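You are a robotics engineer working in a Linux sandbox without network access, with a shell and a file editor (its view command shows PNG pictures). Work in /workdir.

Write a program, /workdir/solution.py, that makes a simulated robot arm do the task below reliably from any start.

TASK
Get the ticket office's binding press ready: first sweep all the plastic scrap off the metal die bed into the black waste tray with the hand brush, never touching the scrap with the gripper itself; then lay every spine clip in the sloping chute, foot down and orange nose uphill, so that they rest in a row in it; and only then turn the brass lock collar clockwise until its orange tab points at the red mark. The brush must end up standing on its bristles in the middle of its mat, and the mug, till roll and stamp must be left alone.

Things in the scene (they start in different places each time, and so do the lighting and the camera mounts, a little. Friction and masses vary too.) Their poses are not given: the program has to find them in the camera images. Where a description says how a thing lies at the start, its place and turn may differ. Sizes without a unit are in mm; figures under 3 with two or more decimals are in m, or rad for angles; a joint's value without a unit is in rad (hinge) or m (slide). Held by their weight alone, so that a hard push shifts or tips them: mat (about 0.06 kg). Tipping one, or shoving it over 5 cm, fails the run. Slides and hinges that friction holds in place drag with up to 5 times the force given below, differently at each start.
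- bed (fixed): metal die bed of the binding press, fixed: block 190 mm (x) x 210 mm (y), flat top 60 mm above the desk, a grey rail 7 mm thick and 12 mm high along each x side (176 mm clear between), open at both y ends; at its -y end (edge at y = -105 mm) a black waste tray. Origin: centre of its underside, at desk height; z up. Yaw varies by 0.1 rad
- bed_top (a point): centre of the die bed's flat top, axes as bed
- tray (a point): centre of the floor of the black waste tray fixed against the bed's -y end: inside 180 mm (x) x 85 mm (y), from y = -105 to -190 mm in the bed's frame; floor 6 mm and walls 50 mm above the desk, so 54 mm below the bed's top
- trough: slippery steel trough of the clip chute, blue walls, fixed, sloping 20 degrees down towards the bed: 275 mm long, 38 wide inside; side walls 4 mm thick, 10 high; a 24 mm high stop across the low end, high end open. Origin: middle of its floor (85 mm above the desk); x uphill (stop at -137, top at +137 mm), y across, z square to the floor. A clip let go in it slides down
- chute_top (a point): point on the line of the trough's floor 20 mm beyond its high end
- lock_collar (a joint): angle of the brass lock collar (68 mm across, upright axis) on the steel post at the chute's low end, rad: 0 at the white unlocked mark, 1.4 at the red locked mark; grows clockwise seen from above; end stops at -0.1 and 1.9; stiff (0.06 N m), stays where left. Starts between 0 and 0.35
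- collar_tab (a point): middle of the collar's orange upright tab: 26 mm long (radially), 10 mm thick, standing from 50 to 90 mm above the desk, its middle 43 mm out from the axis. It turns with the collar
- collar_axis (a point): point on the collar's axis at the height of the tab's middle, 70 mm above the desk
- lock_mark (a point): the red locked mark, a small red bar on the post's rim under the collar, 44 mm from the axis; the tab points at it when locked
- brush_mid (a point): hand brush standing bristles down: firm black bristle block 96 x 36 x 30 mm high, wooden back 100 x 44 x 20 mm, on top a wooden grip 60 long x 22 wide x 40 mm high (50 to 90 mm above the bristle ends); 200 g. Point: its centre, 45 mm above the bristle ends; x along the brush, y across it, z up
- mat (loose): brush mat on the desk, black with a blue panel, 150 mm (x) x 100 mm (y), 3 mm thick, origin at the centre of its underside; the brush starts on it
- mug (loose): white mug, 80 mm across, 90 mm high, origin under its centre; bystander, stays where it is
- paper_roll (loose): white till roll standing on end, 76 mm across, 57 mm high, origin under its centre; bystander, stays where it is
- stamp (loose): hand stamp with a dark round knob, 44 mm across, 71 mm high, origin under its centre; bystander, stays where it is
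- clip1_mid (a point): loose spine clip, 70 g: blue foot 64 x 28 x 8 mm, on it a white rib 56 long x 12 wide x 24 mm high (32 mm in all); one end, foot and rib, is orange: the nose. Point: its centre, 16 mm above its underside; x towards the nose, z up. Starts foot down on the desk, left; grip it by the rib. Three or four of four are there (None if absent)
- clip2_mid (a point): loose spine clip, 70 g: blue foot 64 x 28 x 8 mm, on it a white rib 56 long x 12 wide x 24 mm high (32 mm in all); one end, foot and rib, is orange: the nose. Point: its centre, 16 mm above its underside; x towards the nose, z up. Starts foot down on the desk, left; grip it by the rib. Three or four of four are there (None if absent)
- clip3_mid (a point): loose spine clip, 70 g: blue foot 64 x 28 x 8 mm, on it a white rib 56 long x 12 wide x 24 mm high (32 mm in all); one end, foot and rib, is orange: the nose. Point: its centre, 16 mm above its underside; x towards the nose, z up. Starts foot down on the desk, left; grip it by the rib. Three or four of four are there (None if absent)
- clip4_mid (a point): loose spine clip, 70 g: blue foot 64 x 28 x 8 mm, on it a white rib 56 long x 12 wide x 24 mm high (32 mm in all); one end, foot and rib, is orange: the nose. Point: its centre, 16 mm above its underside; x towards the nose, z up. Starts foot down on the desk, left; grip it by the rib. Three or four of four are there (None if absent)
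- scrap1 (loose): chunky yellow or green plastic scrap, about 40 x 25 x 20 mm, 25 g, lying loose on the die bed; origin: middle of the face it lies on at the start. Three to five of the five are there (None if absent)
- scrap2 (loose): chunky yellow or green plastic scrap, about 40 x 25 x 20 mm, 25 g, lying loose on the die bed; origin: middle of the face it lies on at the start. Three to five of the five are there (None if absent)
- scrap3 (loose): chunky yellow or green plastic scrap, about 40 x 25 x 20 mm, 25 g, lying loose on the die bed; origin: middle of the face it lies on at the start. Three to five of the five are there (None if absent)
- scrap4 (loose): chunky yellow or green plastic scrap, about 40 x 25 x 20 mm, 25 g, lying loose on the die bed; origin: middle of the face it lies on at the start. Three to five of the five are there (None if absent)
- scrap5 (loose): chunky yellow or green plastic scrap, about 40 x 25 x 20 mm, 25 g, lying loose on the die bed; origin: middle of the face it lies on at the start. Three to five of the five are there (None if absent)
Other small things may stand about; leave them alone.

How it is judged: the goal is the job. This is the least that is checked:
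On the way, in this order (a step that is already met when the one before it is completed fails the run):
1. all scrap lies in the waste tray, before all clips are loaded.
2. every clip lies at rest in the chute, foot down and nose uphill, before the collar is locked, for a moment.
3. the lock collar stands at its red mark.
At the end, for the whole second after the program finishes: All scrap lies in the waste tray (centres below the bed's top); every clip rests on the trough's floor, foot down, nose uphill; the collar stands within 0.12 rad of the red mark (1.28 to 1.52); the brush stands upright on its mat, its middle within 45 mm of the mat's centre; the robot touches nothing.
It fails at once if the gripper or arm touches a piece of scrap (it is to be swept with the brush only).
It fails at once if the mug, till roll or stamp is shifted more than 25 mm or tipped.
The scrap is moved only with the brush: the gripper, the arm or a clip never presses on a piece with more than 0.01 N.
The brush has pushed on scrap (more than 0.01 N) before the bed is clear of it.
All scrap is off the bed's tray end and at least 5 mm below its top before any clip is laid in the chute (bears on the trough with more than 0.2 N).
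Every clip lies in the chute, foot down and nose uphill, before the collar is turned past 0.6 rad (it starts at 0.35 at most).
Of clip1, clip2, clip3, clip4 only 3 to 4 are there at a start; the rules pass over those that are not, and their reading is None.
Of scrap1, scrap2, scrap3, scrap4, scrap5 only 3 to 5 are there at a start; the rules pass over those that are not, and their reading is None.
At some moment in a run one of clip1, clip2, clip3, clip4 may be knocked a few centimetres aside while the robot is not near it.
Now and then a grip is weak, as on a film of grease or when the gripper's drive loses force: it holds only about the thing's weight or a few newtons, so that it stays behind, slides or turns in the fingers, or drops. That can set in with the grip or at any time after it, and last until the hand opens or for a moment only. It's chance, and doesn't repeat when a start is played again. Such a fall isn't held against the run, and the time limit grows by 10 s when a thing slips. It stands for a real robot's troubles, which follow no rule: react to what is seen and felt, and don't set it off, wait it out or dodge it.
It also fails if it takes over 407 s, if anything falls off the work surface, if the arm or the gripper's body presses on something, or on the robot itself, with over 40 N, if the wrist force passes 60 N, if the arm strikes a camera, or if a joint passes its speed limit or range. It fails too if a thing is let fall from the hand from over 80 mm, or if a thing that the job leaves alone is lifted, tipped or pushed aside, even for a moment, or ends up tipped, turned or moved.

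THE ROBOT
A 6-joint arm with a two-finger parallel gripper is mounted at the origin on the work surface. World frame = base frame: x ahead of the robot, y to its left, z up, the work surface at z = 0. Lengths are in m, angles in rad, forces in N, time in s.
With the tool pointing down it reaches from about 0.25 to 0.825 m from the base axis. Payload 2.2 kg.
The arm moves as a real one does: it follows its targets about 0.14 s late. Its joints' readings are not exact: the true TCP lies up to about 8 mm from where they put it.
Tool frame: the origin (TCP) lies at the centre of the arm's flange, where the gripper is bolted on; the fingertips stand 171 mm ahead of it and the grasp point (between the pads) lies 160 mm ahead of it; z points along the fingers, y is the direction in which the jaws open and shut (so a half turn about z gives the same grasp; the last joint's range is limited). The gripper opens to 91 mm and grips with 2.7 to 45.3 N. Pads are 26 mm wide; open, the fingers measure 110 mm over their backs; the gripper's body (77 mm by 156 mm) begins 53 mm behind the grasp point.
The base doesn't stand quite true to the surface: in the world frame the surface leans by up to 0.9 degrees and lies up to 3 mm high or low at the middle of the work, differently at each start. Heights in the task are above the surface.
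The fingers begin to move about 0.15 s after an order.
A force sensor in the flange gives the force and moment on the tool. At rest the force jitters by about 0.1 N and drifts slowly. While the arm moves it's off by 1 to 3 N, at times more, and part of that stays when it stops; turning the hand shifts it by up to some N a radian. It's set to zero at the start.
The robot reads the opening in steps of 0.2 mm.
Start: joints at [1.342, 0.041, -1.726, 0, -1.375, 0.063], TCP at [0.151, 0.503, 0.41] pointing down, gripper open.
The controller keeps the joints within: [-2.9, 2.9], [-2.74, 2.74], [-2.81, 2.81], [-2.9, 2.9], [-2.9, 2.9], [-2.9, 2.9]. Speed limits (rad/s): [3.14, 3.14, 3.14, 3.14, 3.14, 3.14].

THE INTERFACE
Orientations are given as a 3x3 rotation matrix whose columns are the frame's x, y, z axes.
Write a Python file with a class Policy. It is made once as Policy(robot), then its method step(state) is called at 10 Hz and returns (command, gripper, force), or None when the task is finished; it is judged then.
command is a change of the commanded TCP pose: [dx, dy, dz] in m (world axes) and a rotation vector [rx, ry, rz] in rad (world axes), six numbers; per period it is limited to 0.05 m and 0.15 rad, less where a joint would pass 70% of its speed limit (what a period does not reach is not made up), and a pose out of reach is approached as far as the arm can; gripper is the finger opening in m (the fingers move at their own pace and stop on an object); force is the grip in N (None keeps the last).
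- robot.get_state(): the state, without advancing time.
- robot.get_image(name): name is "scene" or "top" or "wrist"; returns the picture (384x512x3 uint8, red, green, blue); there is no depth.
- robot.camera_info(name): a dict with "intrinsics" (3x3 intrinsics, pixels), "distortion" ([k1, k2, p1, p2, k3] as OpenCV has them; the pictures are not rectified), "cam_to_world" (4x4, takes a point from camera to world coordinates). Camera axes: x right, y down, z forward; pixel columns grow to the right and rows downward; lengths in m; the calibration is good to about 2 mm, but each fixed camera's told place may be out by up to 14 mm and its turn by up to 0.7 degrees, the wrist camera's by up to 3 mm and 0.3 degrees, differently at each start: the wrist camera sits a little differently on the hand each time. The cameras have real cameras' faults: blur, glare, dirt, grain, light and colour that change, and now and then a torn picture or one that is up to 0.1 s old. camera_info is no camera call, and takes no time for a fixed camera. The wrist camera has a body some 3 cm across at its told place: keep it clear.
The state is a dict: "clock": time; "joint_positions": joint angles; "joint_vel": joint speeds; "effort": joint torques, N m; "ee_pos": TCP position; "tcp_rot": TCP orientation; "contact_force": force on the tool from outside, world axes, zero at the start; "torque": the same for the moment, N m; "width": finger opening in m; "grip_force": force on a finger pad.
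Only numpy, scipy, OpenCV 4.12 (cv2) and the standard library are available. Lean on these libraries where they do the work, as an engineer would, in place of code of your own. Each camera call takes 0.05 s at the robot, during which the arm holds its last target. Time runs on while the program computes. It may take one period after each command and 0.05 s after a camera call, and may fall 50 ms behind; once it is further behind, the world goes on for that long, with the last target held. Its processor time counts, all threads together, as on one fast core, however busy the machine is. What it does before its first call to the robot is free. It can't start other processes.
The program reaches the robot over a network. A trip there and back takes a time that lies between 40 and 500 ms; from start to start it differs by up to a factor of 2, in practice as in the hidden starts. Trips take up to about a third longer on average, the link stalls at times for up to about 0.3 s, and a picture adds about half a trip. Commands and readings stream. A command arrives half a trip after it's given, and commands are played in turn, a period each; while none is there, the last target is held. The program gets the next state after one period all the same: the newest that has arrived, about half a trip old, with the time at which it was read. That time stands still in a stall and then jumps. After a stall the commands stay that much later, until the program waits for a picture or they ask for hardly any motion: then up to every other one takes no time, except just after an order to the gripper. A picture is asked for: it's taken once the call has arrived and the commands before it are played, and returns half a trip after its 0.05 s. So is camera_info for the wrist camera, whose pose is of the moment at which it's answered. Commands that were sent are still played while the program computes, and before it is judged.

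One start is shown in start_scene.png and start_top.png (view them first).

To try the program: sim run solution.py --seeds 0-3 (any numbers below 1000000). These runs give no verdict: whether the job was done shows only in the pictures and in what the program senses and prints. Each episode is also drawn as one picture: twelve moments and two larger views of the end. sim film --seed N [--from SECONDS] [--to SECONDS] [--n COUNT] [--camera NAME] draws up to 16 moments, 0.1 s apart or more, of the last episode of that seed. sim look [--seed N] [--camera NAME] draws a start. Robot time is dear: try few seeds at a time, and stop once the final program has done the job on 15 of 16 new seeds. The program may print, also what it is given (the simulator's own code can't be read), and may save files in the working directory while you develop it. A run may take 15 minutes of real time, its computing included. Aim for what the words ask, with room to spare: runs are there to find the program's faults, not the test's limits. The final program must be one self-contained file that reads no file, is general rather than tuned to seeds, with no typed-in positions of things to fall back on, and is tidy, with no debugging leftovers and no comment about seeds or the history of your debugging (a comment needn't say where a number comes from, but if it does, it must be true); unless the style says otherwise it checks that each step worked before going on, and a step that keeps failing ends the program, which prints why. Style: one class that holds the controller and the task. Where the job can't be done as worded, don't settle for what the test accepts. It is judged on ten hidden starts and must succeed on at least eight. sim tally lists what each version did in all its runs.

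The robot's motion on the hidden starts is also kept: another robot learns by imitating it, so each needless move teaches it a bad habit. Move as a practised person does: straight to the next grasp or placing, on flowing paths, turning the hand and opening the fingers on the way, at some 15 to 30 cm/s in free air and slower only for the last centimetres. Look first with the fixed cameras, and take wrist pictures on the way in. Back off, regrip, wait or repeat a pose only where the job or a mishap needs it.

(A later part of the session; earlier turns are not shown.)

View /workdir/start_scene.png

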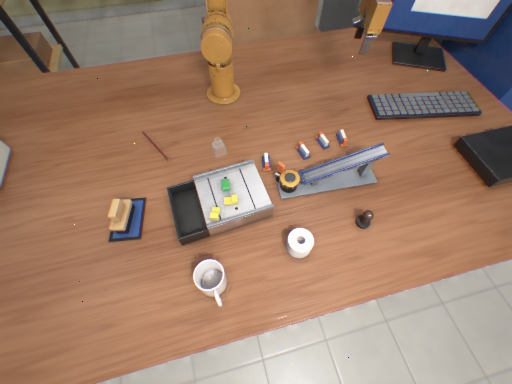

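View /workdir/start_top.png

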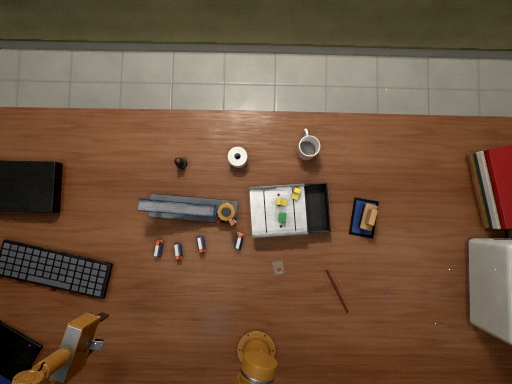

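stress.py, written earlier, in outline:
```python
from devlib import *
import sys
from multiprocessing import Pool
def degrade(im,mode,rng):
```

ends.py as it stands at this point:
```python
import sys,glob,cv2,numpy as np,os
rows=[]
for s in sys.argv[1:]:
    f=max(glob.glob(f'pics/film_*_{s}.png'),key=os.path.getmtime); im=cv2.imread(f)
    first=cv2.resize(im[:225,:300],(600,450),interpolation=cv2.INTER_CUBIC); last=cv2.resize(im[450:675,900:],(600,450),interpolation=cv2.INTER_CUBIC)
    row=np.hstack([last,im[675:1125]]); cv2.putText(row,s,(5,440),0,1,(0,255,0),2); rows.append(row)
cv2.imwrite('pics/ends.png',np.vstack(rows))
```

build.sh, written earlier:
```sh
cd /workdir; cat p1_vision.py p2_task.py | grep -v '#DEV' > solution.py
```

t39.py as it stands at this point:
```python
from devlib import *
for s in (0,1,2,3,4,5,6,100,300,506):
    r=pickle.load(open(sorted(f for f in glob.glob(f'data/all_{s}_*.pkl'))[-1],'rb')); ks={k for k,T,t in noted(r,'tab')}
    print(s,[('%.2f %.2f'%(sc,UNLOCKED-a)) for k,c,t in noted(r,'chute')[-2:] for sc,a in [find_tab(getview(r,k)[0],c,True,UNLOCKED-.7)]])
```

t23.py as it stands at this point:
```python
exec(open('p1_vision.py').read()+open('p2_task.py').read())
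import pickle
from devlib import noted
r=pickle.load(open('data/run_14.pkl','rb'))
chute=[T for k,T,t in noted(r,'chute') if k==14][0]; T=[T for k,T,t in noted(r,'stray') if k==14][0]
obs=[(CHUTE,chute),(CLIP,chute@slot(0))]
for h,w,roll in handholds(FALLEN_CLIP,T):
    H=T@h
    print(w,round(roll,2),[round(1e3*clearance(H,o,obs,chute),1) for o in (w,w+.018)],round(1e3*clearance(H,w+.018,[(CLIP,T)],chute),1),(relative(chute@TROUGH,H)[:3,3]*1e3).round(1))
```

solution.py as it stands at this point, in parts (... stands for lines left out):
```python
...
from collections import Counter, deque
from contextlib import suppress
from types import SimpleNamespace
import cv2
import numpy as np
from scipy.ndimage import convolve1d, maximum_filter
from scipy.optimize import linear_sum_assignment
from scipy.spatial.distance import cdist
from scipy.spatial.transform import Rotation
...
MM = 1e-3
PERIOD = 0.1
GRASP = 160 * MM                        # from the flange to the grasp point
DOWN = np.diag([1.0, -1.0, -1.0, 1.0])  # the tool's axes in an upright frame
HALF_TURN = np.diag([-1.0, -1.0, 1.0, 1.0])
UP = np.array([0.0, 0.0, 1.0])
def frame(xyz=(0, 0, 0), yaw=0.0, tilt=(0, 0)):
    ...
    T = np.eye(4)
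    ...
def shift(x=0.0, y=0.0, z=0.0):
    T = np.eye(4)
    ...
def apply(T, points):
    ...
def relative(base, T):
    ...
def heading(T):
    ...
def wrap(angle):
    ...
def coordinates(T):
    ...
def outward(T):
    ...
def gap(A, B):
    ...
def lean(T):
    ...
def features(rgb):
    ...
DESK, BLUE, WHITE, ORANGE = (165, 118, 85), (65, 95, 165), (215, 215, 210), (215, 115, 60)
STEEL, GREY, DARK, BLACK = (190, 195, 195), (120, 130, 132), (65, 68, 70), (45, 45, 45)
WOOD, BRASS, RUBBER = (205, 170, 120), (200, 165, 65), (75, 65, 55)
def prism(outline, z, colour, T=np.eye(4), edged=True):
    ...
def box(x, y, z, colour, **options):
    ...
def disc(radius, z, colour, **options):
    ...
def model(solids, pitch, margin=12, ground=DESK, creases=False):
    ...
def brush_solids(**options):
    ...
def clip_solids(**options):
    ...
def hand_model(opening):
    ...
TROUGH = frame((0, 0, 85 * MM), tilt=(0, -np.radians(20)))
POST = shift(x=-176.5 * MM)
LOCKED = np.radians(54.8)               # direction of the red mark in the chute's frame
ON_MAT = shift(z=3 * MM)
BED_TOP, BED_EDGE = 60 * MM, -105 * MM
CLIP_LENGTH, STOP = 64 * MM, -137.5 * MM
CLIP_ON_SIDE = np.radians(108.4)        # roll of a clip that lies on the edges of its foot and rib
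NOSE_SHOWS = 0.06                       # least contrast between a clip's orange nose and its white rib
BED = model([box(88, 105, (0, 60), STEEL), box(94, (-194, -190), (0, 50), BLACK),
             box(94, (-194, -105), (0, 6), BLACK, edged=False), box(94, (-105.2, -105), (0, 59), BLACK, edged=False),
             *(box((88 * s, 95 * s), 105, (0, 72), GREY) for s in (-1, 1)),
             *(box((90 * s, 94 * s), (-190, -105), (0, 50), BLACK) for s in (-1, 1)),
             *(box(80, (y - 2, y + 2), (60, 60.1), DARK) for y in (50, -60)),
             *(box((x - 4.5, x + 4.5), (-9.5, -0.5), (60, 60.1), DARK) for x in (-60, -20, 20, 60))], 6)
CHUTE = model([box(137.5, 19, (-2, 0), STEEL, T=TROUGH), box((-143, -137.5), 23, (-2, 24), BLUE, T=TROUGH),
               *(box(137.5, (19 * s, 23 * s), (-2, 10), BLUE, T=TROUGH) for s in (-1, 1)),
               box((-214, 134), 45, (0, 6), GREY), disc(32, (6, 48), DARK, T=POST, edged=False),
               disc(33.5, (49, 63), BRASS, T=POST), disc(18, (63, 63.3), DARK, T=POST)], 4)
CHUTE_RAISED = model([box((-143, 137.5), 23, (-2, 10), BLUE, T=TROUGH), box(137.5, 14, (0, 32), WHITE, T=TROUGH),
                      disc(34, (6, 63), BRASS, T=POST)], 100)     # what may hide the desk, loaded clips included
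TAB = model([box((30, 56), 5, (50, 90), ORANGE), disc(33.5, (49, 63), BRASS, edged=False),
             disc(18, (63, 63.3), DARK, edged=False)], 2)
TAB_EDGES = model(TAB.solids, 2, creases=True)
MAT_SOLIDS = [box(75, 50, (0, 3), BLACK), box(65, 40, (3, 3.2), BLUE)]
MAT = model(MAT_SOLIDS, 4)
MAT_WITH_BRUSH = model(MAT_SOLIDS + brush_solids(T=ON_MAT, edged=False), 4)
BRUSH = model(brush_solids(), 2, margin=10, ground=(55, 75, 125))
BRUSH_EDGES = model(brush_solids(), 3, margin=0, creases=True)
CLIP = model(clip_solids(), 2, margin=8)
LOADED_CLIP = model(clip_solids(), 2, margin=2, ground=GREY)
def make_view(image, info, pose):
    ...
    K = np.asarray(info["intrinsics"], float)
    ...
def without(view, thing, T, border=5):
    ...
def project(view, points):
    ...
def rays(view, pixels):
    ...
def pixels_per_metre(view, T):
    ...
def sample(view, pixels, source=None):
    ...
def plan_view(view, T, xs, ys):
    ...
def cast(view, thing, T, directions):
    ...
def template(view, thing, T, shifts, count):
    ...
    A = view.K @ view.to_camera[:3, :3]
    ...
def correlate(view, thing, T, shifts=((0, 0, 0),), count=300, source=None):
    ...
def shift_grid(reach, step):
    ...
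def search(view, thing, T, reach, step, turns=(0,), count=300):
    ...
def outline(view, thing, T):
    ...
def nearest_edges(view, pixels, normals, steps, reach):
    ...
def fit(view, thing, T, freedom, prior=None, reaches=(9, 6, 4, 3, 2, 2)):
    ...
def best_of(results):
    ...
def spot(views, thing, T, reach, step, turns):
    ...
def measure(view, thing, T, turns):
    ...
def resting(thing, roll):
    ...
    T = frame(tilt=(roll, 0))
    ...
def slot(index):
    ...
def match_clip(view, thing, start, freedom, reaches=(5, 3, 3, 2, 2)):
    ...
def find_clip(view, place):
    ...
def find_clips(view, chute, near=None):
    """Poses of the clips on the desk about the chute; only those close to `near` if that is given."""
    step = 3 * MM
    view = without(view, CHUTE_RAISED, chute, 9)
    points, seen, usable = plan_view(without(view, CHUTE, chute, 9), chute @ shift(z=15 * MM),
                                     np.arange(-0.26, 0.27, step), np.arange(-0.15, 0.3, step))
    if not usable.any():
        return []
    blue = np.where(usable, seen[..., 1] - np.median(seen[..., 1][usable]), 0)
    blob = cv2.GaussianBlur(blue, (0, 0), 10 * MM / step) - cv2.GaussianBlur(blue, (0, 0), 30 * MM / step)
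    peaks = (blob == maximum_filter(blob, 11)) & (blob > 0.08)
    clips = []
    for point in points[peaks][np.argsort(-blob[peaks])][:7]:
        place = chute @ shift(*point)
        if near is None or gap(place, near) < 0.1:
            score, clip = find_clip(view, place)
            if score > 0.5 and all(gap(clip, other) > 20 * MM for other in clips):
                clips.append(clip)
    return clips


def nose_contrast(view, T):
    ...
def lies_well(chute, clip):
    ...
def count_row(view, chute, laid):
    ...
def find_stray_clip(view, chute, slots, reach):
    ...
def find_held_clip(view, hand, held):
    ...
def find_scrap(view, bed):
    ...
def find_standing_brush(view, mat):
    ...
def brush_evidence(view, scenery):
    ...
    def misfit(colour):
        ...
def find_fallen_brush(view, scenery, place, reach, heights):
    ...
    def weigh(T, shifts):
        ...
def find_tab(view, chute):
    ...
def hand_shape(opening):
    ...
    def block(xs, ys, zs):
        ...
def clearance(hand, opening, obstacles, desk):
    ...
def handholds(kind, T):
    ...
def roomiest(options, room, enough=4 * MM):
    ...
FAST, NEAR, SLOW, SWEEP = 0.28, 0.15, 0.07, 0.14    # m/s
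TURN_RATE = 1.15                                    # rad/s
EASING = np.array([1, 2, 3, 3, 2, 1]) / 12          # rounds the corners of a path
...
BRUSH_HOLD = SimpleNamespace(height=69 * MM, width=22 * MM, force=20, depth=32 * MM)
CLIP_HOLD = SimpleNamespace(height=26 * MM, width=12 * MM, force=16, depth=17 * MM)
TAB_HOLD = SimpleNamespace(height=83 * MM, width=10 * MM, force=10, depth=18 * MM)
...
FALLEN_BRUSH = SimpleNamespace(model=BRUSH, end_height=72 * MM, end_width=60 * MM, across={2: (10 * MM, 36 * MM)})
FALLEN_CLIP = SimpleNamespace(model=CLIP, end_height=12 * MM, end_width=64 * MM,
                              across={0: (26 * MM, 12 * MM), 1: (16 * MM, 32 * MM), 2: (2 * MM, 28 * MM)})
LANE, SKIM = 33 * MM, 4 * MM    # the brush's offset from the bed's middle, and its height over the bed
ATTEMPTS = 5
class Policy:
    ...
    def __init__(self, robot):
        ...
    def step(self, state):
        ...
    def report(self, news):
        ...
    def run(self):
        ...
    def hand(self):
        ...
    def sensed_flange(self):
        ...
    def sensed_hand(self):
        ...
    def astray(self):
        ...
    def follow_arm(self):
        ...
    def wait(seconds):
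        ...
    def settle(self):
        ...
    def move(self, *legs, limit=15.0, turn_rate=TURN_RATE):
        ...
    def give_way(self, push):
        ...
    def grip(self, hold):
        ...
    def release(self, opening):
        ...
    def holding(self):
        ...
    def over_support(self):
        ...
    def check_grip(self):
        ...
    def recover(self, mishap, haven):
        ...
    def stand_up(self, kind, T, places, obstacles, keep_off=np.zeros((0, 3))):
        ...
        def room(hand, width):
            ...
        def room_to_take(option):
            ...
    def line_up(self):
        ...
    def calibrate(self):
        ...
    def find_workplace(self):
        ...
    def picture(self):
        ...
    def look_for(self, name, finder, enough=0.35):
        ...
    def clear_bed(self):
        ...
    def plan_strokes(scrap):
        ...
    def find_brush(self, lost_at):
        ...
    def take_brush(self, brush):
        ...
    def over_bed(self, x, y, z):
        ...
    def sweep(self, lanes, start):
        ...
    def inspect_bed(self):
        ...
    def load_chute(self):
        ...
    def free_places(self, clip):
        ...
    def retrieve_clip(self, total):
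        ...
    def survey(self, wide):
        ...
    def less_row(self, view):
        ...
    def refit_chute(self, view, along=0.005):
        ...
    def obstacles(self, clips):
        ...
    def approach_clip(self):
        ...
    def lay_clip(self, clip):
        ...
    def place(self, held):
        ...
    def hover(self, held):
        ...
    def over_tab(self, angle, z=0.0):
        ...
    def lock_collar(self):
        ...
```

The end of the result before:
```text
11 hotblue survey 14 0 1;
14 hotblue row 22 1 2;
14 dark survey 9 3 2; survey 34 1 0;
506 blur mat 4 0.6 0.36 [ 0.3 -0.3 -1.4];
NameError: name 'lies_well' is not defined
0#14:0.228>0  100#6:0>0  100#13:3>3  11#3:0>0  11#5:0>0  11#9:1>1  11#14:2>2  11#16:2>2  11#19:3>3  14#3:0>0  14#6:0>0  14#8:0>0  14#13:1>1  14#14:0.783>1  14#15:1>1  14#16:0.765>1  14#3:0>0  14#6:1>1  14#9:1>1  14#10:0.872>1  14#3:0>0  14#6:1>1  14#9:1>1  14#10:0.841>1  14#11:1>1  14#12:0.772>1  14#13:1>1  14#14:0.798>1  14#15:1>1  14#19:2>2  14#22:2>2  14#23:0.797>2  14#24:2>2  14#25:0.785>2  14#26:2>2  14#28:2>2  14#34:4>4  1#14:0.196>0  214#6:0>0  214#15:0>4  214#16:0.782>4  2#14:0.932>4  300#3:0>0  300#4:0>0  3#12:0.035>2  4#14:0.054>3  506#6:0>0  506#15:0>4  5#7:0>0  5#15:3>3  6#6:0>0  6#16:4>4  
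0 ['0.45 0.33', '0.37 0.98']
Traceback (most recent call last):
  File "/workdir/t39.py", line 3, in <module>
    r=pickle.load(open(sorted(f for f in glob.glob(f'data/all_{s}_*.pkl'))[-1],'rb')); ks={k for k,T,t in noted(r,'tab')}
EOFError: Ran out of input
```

```bash
cd /workdir; find data -name 'all_*.pkl' -size 0 -delete; sed -i 's/for s in (0,1,2/for s in (1,2/' t39.py; python3 t39.py 2>&1 | tail -9; cat > t40.py <<'E'
from stress import *
rng=np.random.default_rng(1); r=pickle.load(open(sorted(glob.glob('data/all_14_*.pkl'))[-1],'rb'))
r['pics']=[(nm,degrade(im,'dark',rng) if nm=='wrist' else im,st,k) for nm,im,st,k in r['pics']]
for k,T,t in noted(r,'chute'):
    if k in(9,34):
        v=getview(r,k)[0]
        for c in find_clips(v,T): print(k,show(relative(T,c)),'%.2f'%correlate(v,CLIP,c)[0])
E
python3 t40.py; awk '$6>0.55 && $12<2{print $8}' t20.out | sort -n | head -4
```

```text
Traceback (most recent call last):
  File "/workdir/t39.py", line 3, in <module>
    r=pickle.load(open(sorted(f for f in glob.glob(f'data/all_{s}_*.pkl'))[-1],'rb')); ks={k for k,T,t in noted(r,'tab')}
EOFError: Ran out of input
9 (76.7 171.7 0.2 | yaw -1.596 | lean 0.021 -0.005) 0.78
9 (211.2 92.7 1.5 | yaw 1.726 | lean -0.003 -0.023) 0.83
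9 (-267.4 52.3 0.0 | yaw -0.683 | lean 0.010 0.002) 0.36
34 (-184.4 57.9 0.1 | yaw 1.607 | lean -0.011 -0.032) 0.20
0.63
0.64
0.65
0.68
```

```bash
cd /workdir; python3 - <<'E'
s=open('p1_vision.py').read()
s=s.replace("""            if score > 0.5 and all(gap(clip, other) > 20 * MM for other in clips):
""","""            new = all(gap(clip, other) > 20 * MM for other in clips)
            if new and score > 0.5 and correlate(view, CLIP, clip)[0] > 0.4:
""")
open('p1_vision.py','w').write(s)
E
sed -i 's/for s in (1,2/for s in (2/; s/,3,4,5,6,100/,4,5,6,100/' t39.py; python3 t39.py 2>&1 | tail -9; python3 stress.py; sh build.sh; awk 'length>120{print FILENAME": "FNR": "length}' solution.py; python3 - <<'E'
import ast,collections,builtins
src=open('/workdir/solution.py').read(); t=ast.parse(src)
loads=collections.Counter(n.id for n in ast.walk(t) if isinstance(n,ast.Name) and isinstance(n.ctx,ast.Load))
st={n.id for n in ast.walk(t) if isinstance(n,ast.Name) and isinstance(n.ctx,ast.Store)}|{n.name for n in ast.walk(t) if isinstance(n,(ast.FunctionDef,ast.ExceptHandler))}|{n.arg for n in ast.walk(t) if isinstance(n,ast.arg)}|{n.asname or n.name for n in ast.walk(t) if isinstance(n,ast.alias)}
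print('undefined',[k for k in loads if k not in st and not hasattr(builtins,k)]); at={n.attr for n in ast.walk(t) if isinstance(n,ast.Attribute)}
print('unused',[k for k in st if k and not loads[k] and k not in at])
E
sed -n '/^def count_row/,/^def find_stray/p;/def lock_collar/,$p' solution.py
```

```text
2 ['0.47 0.33', '0.47 1.39']
4 ['0.74 0.33', '0.63 1.36']
5 ['0.70 0.12', '0.62 1.37']
6 ['0.61 0.01', '0.52 1.37']
100 ['0.57 0.34', '0.50 1.39']
300 ['0.43 0.17', '0.47 1.42']
506 ['0.37 0.15', '0.47 1.41']
11 hotblue survey 14 0 1;
14 hotblue row 22 1 2;
506 blur mat 4 0.6 0.36 [ 0.3 -0.3 -1.4];
undefined []
unused ['__init__', '_']
def count_row(view, chute, laid):
    """How many clips lie in a row from the trough's stop, foot down and nose uphill, when `laid` were put there."""
    for index in range(4):
        score, clip = best_of(match_clip(view, LOADED_CLIP, chute @ slot(index) @ shift(y=y),
                                         (0.003, 0.003, 0.002, 0.01, 0.03, 0.05)) for y in (-4 * MM, 0, 4 * MM))
        if relative(chute @ TROUGH, clip)[2, 3] > 6 * MM:
            return index
        if score < 0.55:
            if index >= laid or nose_contrast(view, clip) < NOSE_SHOWS:
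                return index
            # Either the clip has fallen over, or glare has washed out all but its nose.
            other_score, other = find_stray_clip(view, chute, [index], 12 * MM)
            if other_score > max(score + 0.15, 0.55) and not faces_uphill(chute, other):
                return index
    return 4


def find_stray_clip(view, chute, slots, reach):
    def lock_collar(self):
        self.opening, turned = 34 * MM, False
        for _ in range(2 * ATTEMPTS):
            try:
                yield from self.move((self.over_tab(self.tab, 65 * MM), FAST), limit=35)
                view, self.chute = yield from self.look_for("chute", self.refit_chute)
                score, tab = find_tab(view, self.chute, turned, self.tab)
                if score < 0.24:
                    continue
                self.tab = tab
                if abs(tab - LOCKED) < 0.07:
                    return
                yield from self.move((self.over_tab(tab, 15 * MM), NEAR), (self.over_tab(tab), SLOW))
                turned = True
                yield from self.grip(TAB_HOLD)
                self.hold, goal = None, LOCKED + 0.03 * np.sign(LOCKED - tab)    # the arm stops a little short
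                arc = [(self.over_tab(angle), 0.045) for angle in np.linspace(tab, goal, 15)]
                yield from self.move(*arc, limit=35)
                yield from self.wait(0.3)
                yield from self.release(22 * MM)
                self.tab = LOCKED
                self.way_out = [(self.hand() @ shift(z=10 * MM), SLOW)]
            except InterruptedError as mishap:
                self.hold = None
                self.opening = 22 * MM
                yield from self.recover(mishap, None)
        raise RuntimeError("could not turn the collar to its mark")
```

```bash
cd /workdir; sim run solution.py --seeds 600-603 | grep -v drawn; python3 ends.py 600 601 602 603
```

View /workdir/pics/ends.png

```text
seed 600: ran (88.32 s, 1.88 s of it while the program computed)
  peaks (forces smoothed over 0.04 s; joint_speed as a share of its limit): {'wrist_N': 23.29, 'joint_speed': 0.51}
  printed:
    22.9 s: the bed is clear and the brush is back on its mat
    76.7 s: 4 clips lie in the chute
    86.6 s: the collar's tab is 0.05 rad from the red mark
seed 601: ran (68.21 s, 1.12 s of it while the program computed)
  peaks (forces smoothed over 0.04 s; joint_speed as a share of its limit): {'wrist_N': 18.97, 'joint_speed': 0.48}
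  printed:
    21.9 s: the bed is clear and the brush is back on its mat
    57.9 s: 3 clips lie in the chute
    66.6 s: the collar's tab is 0.04 rad from the red mark
seed 602: ran (67.93 s, 1.22 s of it while the program computed)
  peaks (forces smoothed over 0.04 s; joint_speed as a share of its limit): {'wrist_N': 21.8, 'joint_speed': 0.5}
  printed:
    21.6 s: the bed is clear and the brush is back on its mat
    57.7 s: 3 clips lie in the chute
    66.3 s: the collar's tab is 0.01 rad from the red mark
seed 603: ran (80.18 s, 1.07 s of it while the program computed)
  peaks (forces smoothed over 0.04 s; joint_speed as a share of its limit): {'wrist_N': 20.15, 'joint_speed': 0.58}
  printed:
    23.5 s: the bed is clear and the brush is back on its mat
    43.8 s: the grip went weak; trying again
    68.8 s: 3 clips lie in the chute
    78.5 s: the collar's tab is 0.02 rad from the red mark
4 run
```

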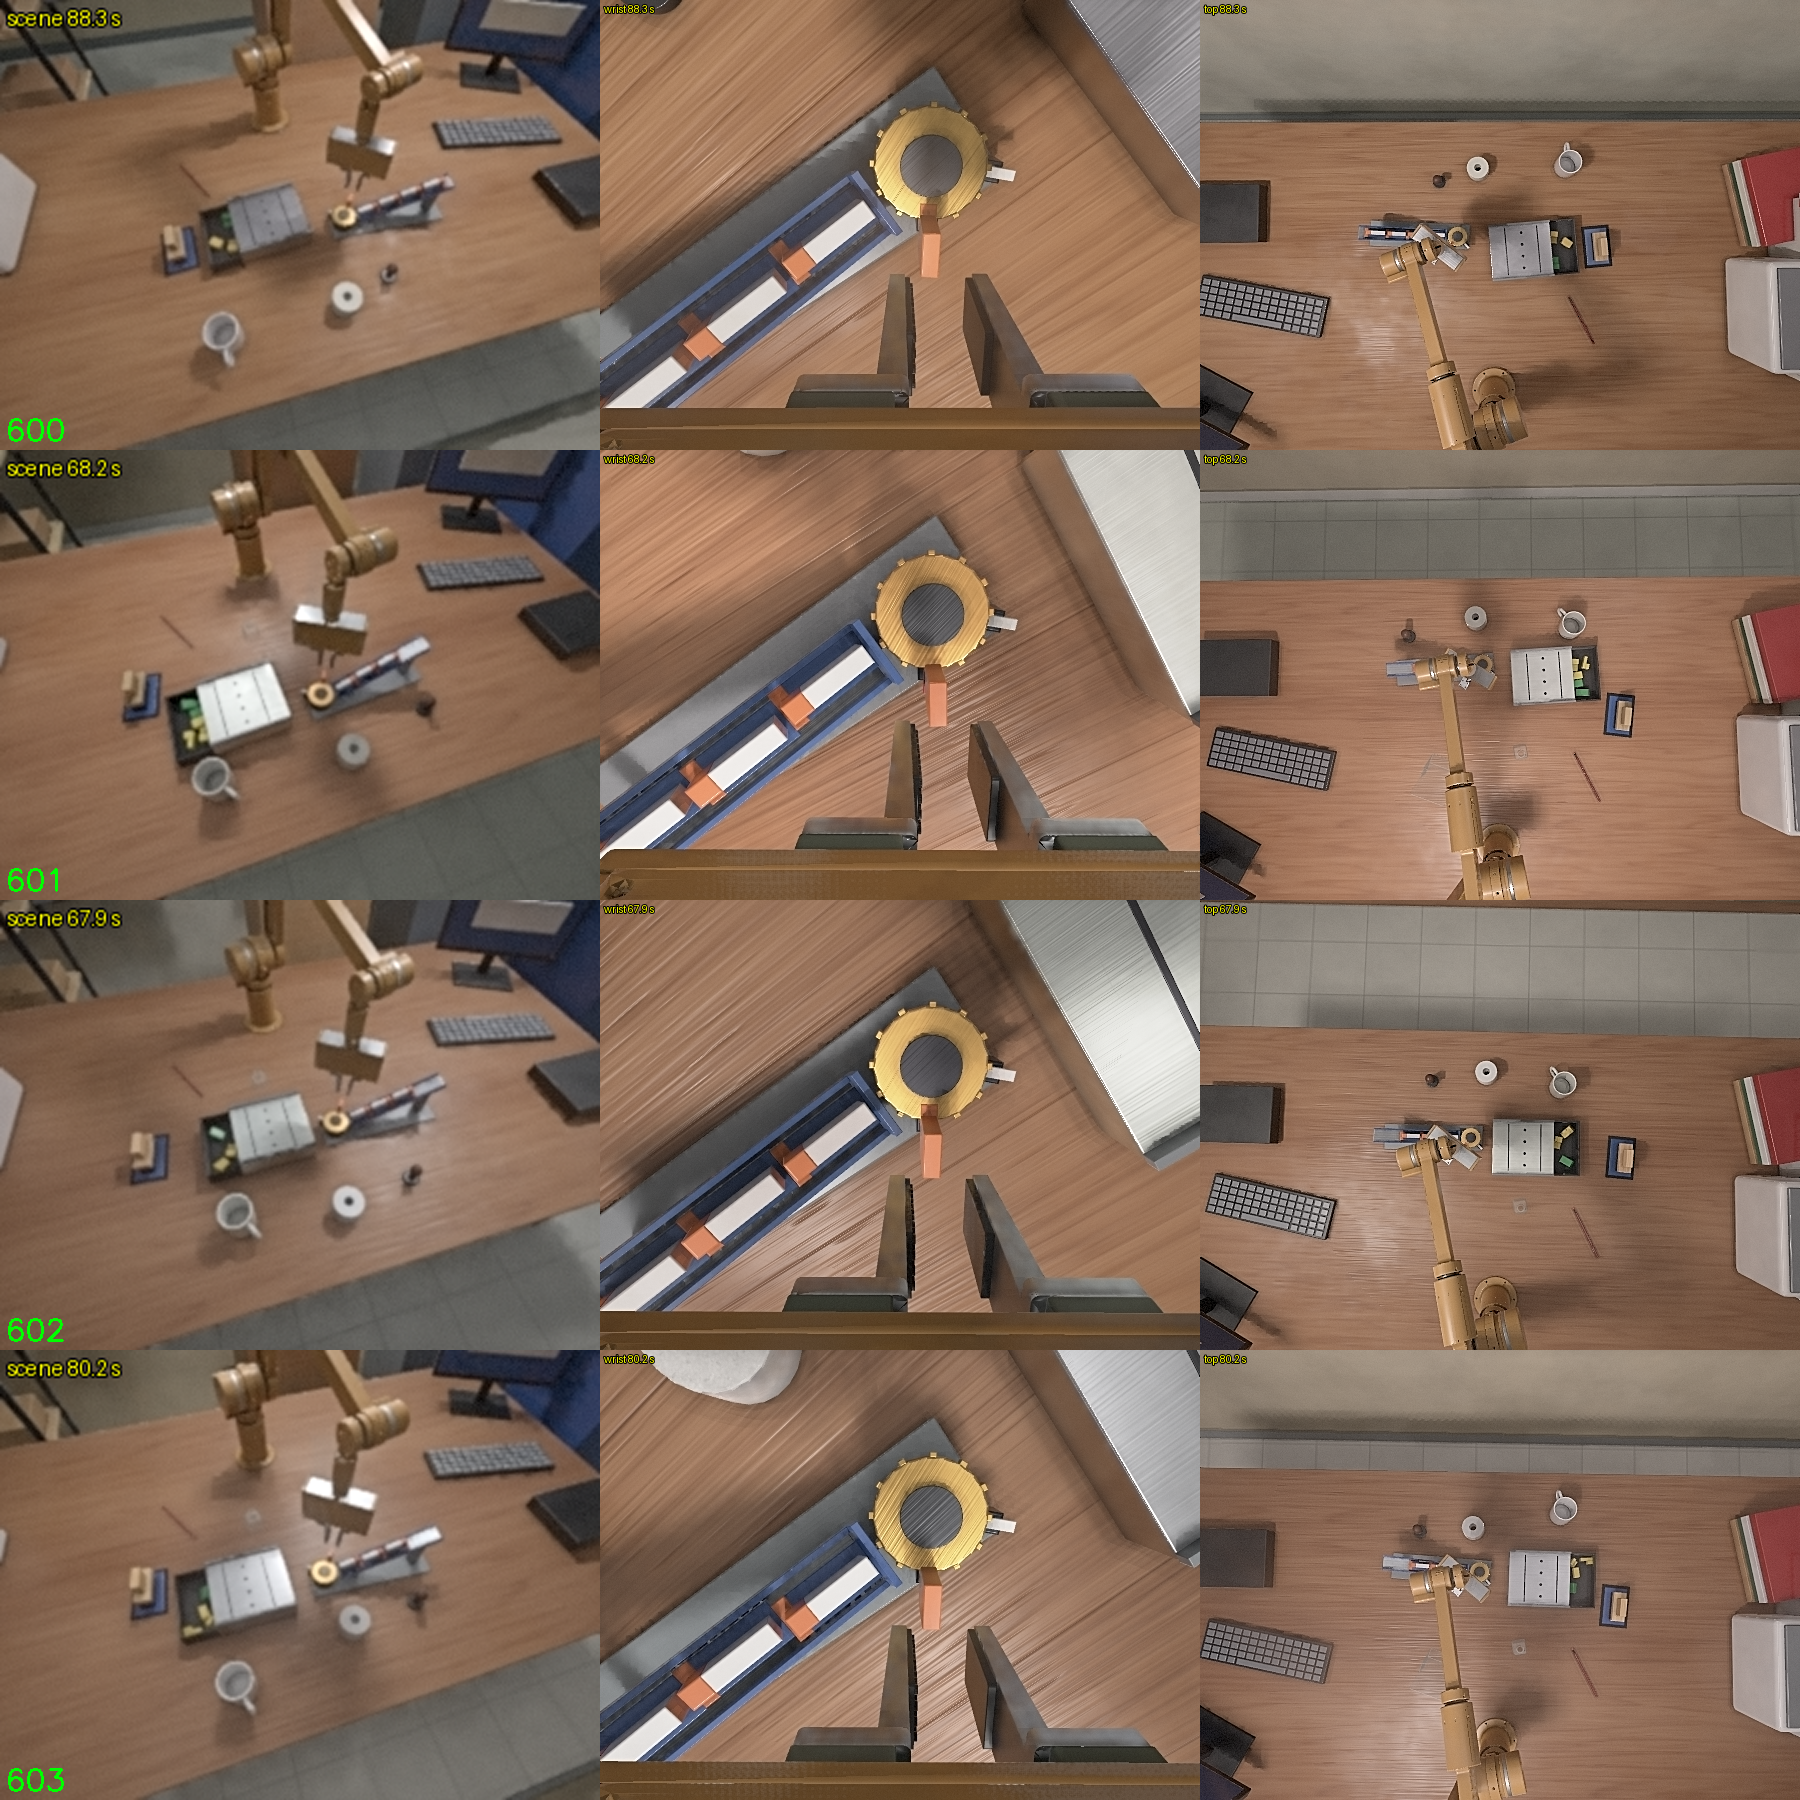

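```bash
cd /workdir; sim run solution.py --seeds 604-607 | grep -v drawn; python3 ends.py 604 605 606 607
```

View /workdir/pics/ends.png

```text
seed 604: ran (78.18 s, 1.72 s of it while the program computed)
  peaks (forces smoothed over 0.04 s; joint_speed as a share of its limit): {'wrist_N': 20.12, 'joint_speed': 0.5}
  printed:
    21.2 s: the bed is clear and the brush is back on its mat
    67.5 s: 4 clips lie in the chute
    76.6 s: the collar's tab is 0.01 rad from the red mark
seed 605: ran (82.4 s, 1.31 s of it while the program computed)
  peaks (forces smoothed over 0.04 s; joint_speed as a share of its limit): {'wrist_N': 18.74, 'joint_speed': 0.54}
  printed:
    22.6 s: the bed is clear and the brush is back on its mat
    71.5 s: 4 clips lie in the chute
    80.8 s: the collar's tab is 0.02 rad from the red mark
seed 606: ran (70.35 s, 1.89 s of it while the program computed)
  peaks (forces smoothed over 0.04 s; joint_speed as a share of its limit): {'wrist_N': 20.89, 'joint_speed': 0.52}
  printed:
    21.9 s: the bed is clear and the brush is back on its mat
    59.6 s: 3 clips lie in the chute
    68.8 s: the collar's tab is 0.03 rad from the red mark
seed 607: ran (70.28 s, 1.11 s of it while the program computed)
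  peaks (forces smoothed over 0.04 s; joint_speed as a share of its limit): {'wrist_N': 20.5, 'joint_speed': 0.5}
  printed:
    21.8 s: the bed is clear and the brush is back on its mat
    59.9 s: 3 clips lie in the chute
    68.6 s: the collar's tab is 0.01 rad from the red mark
4 run
```

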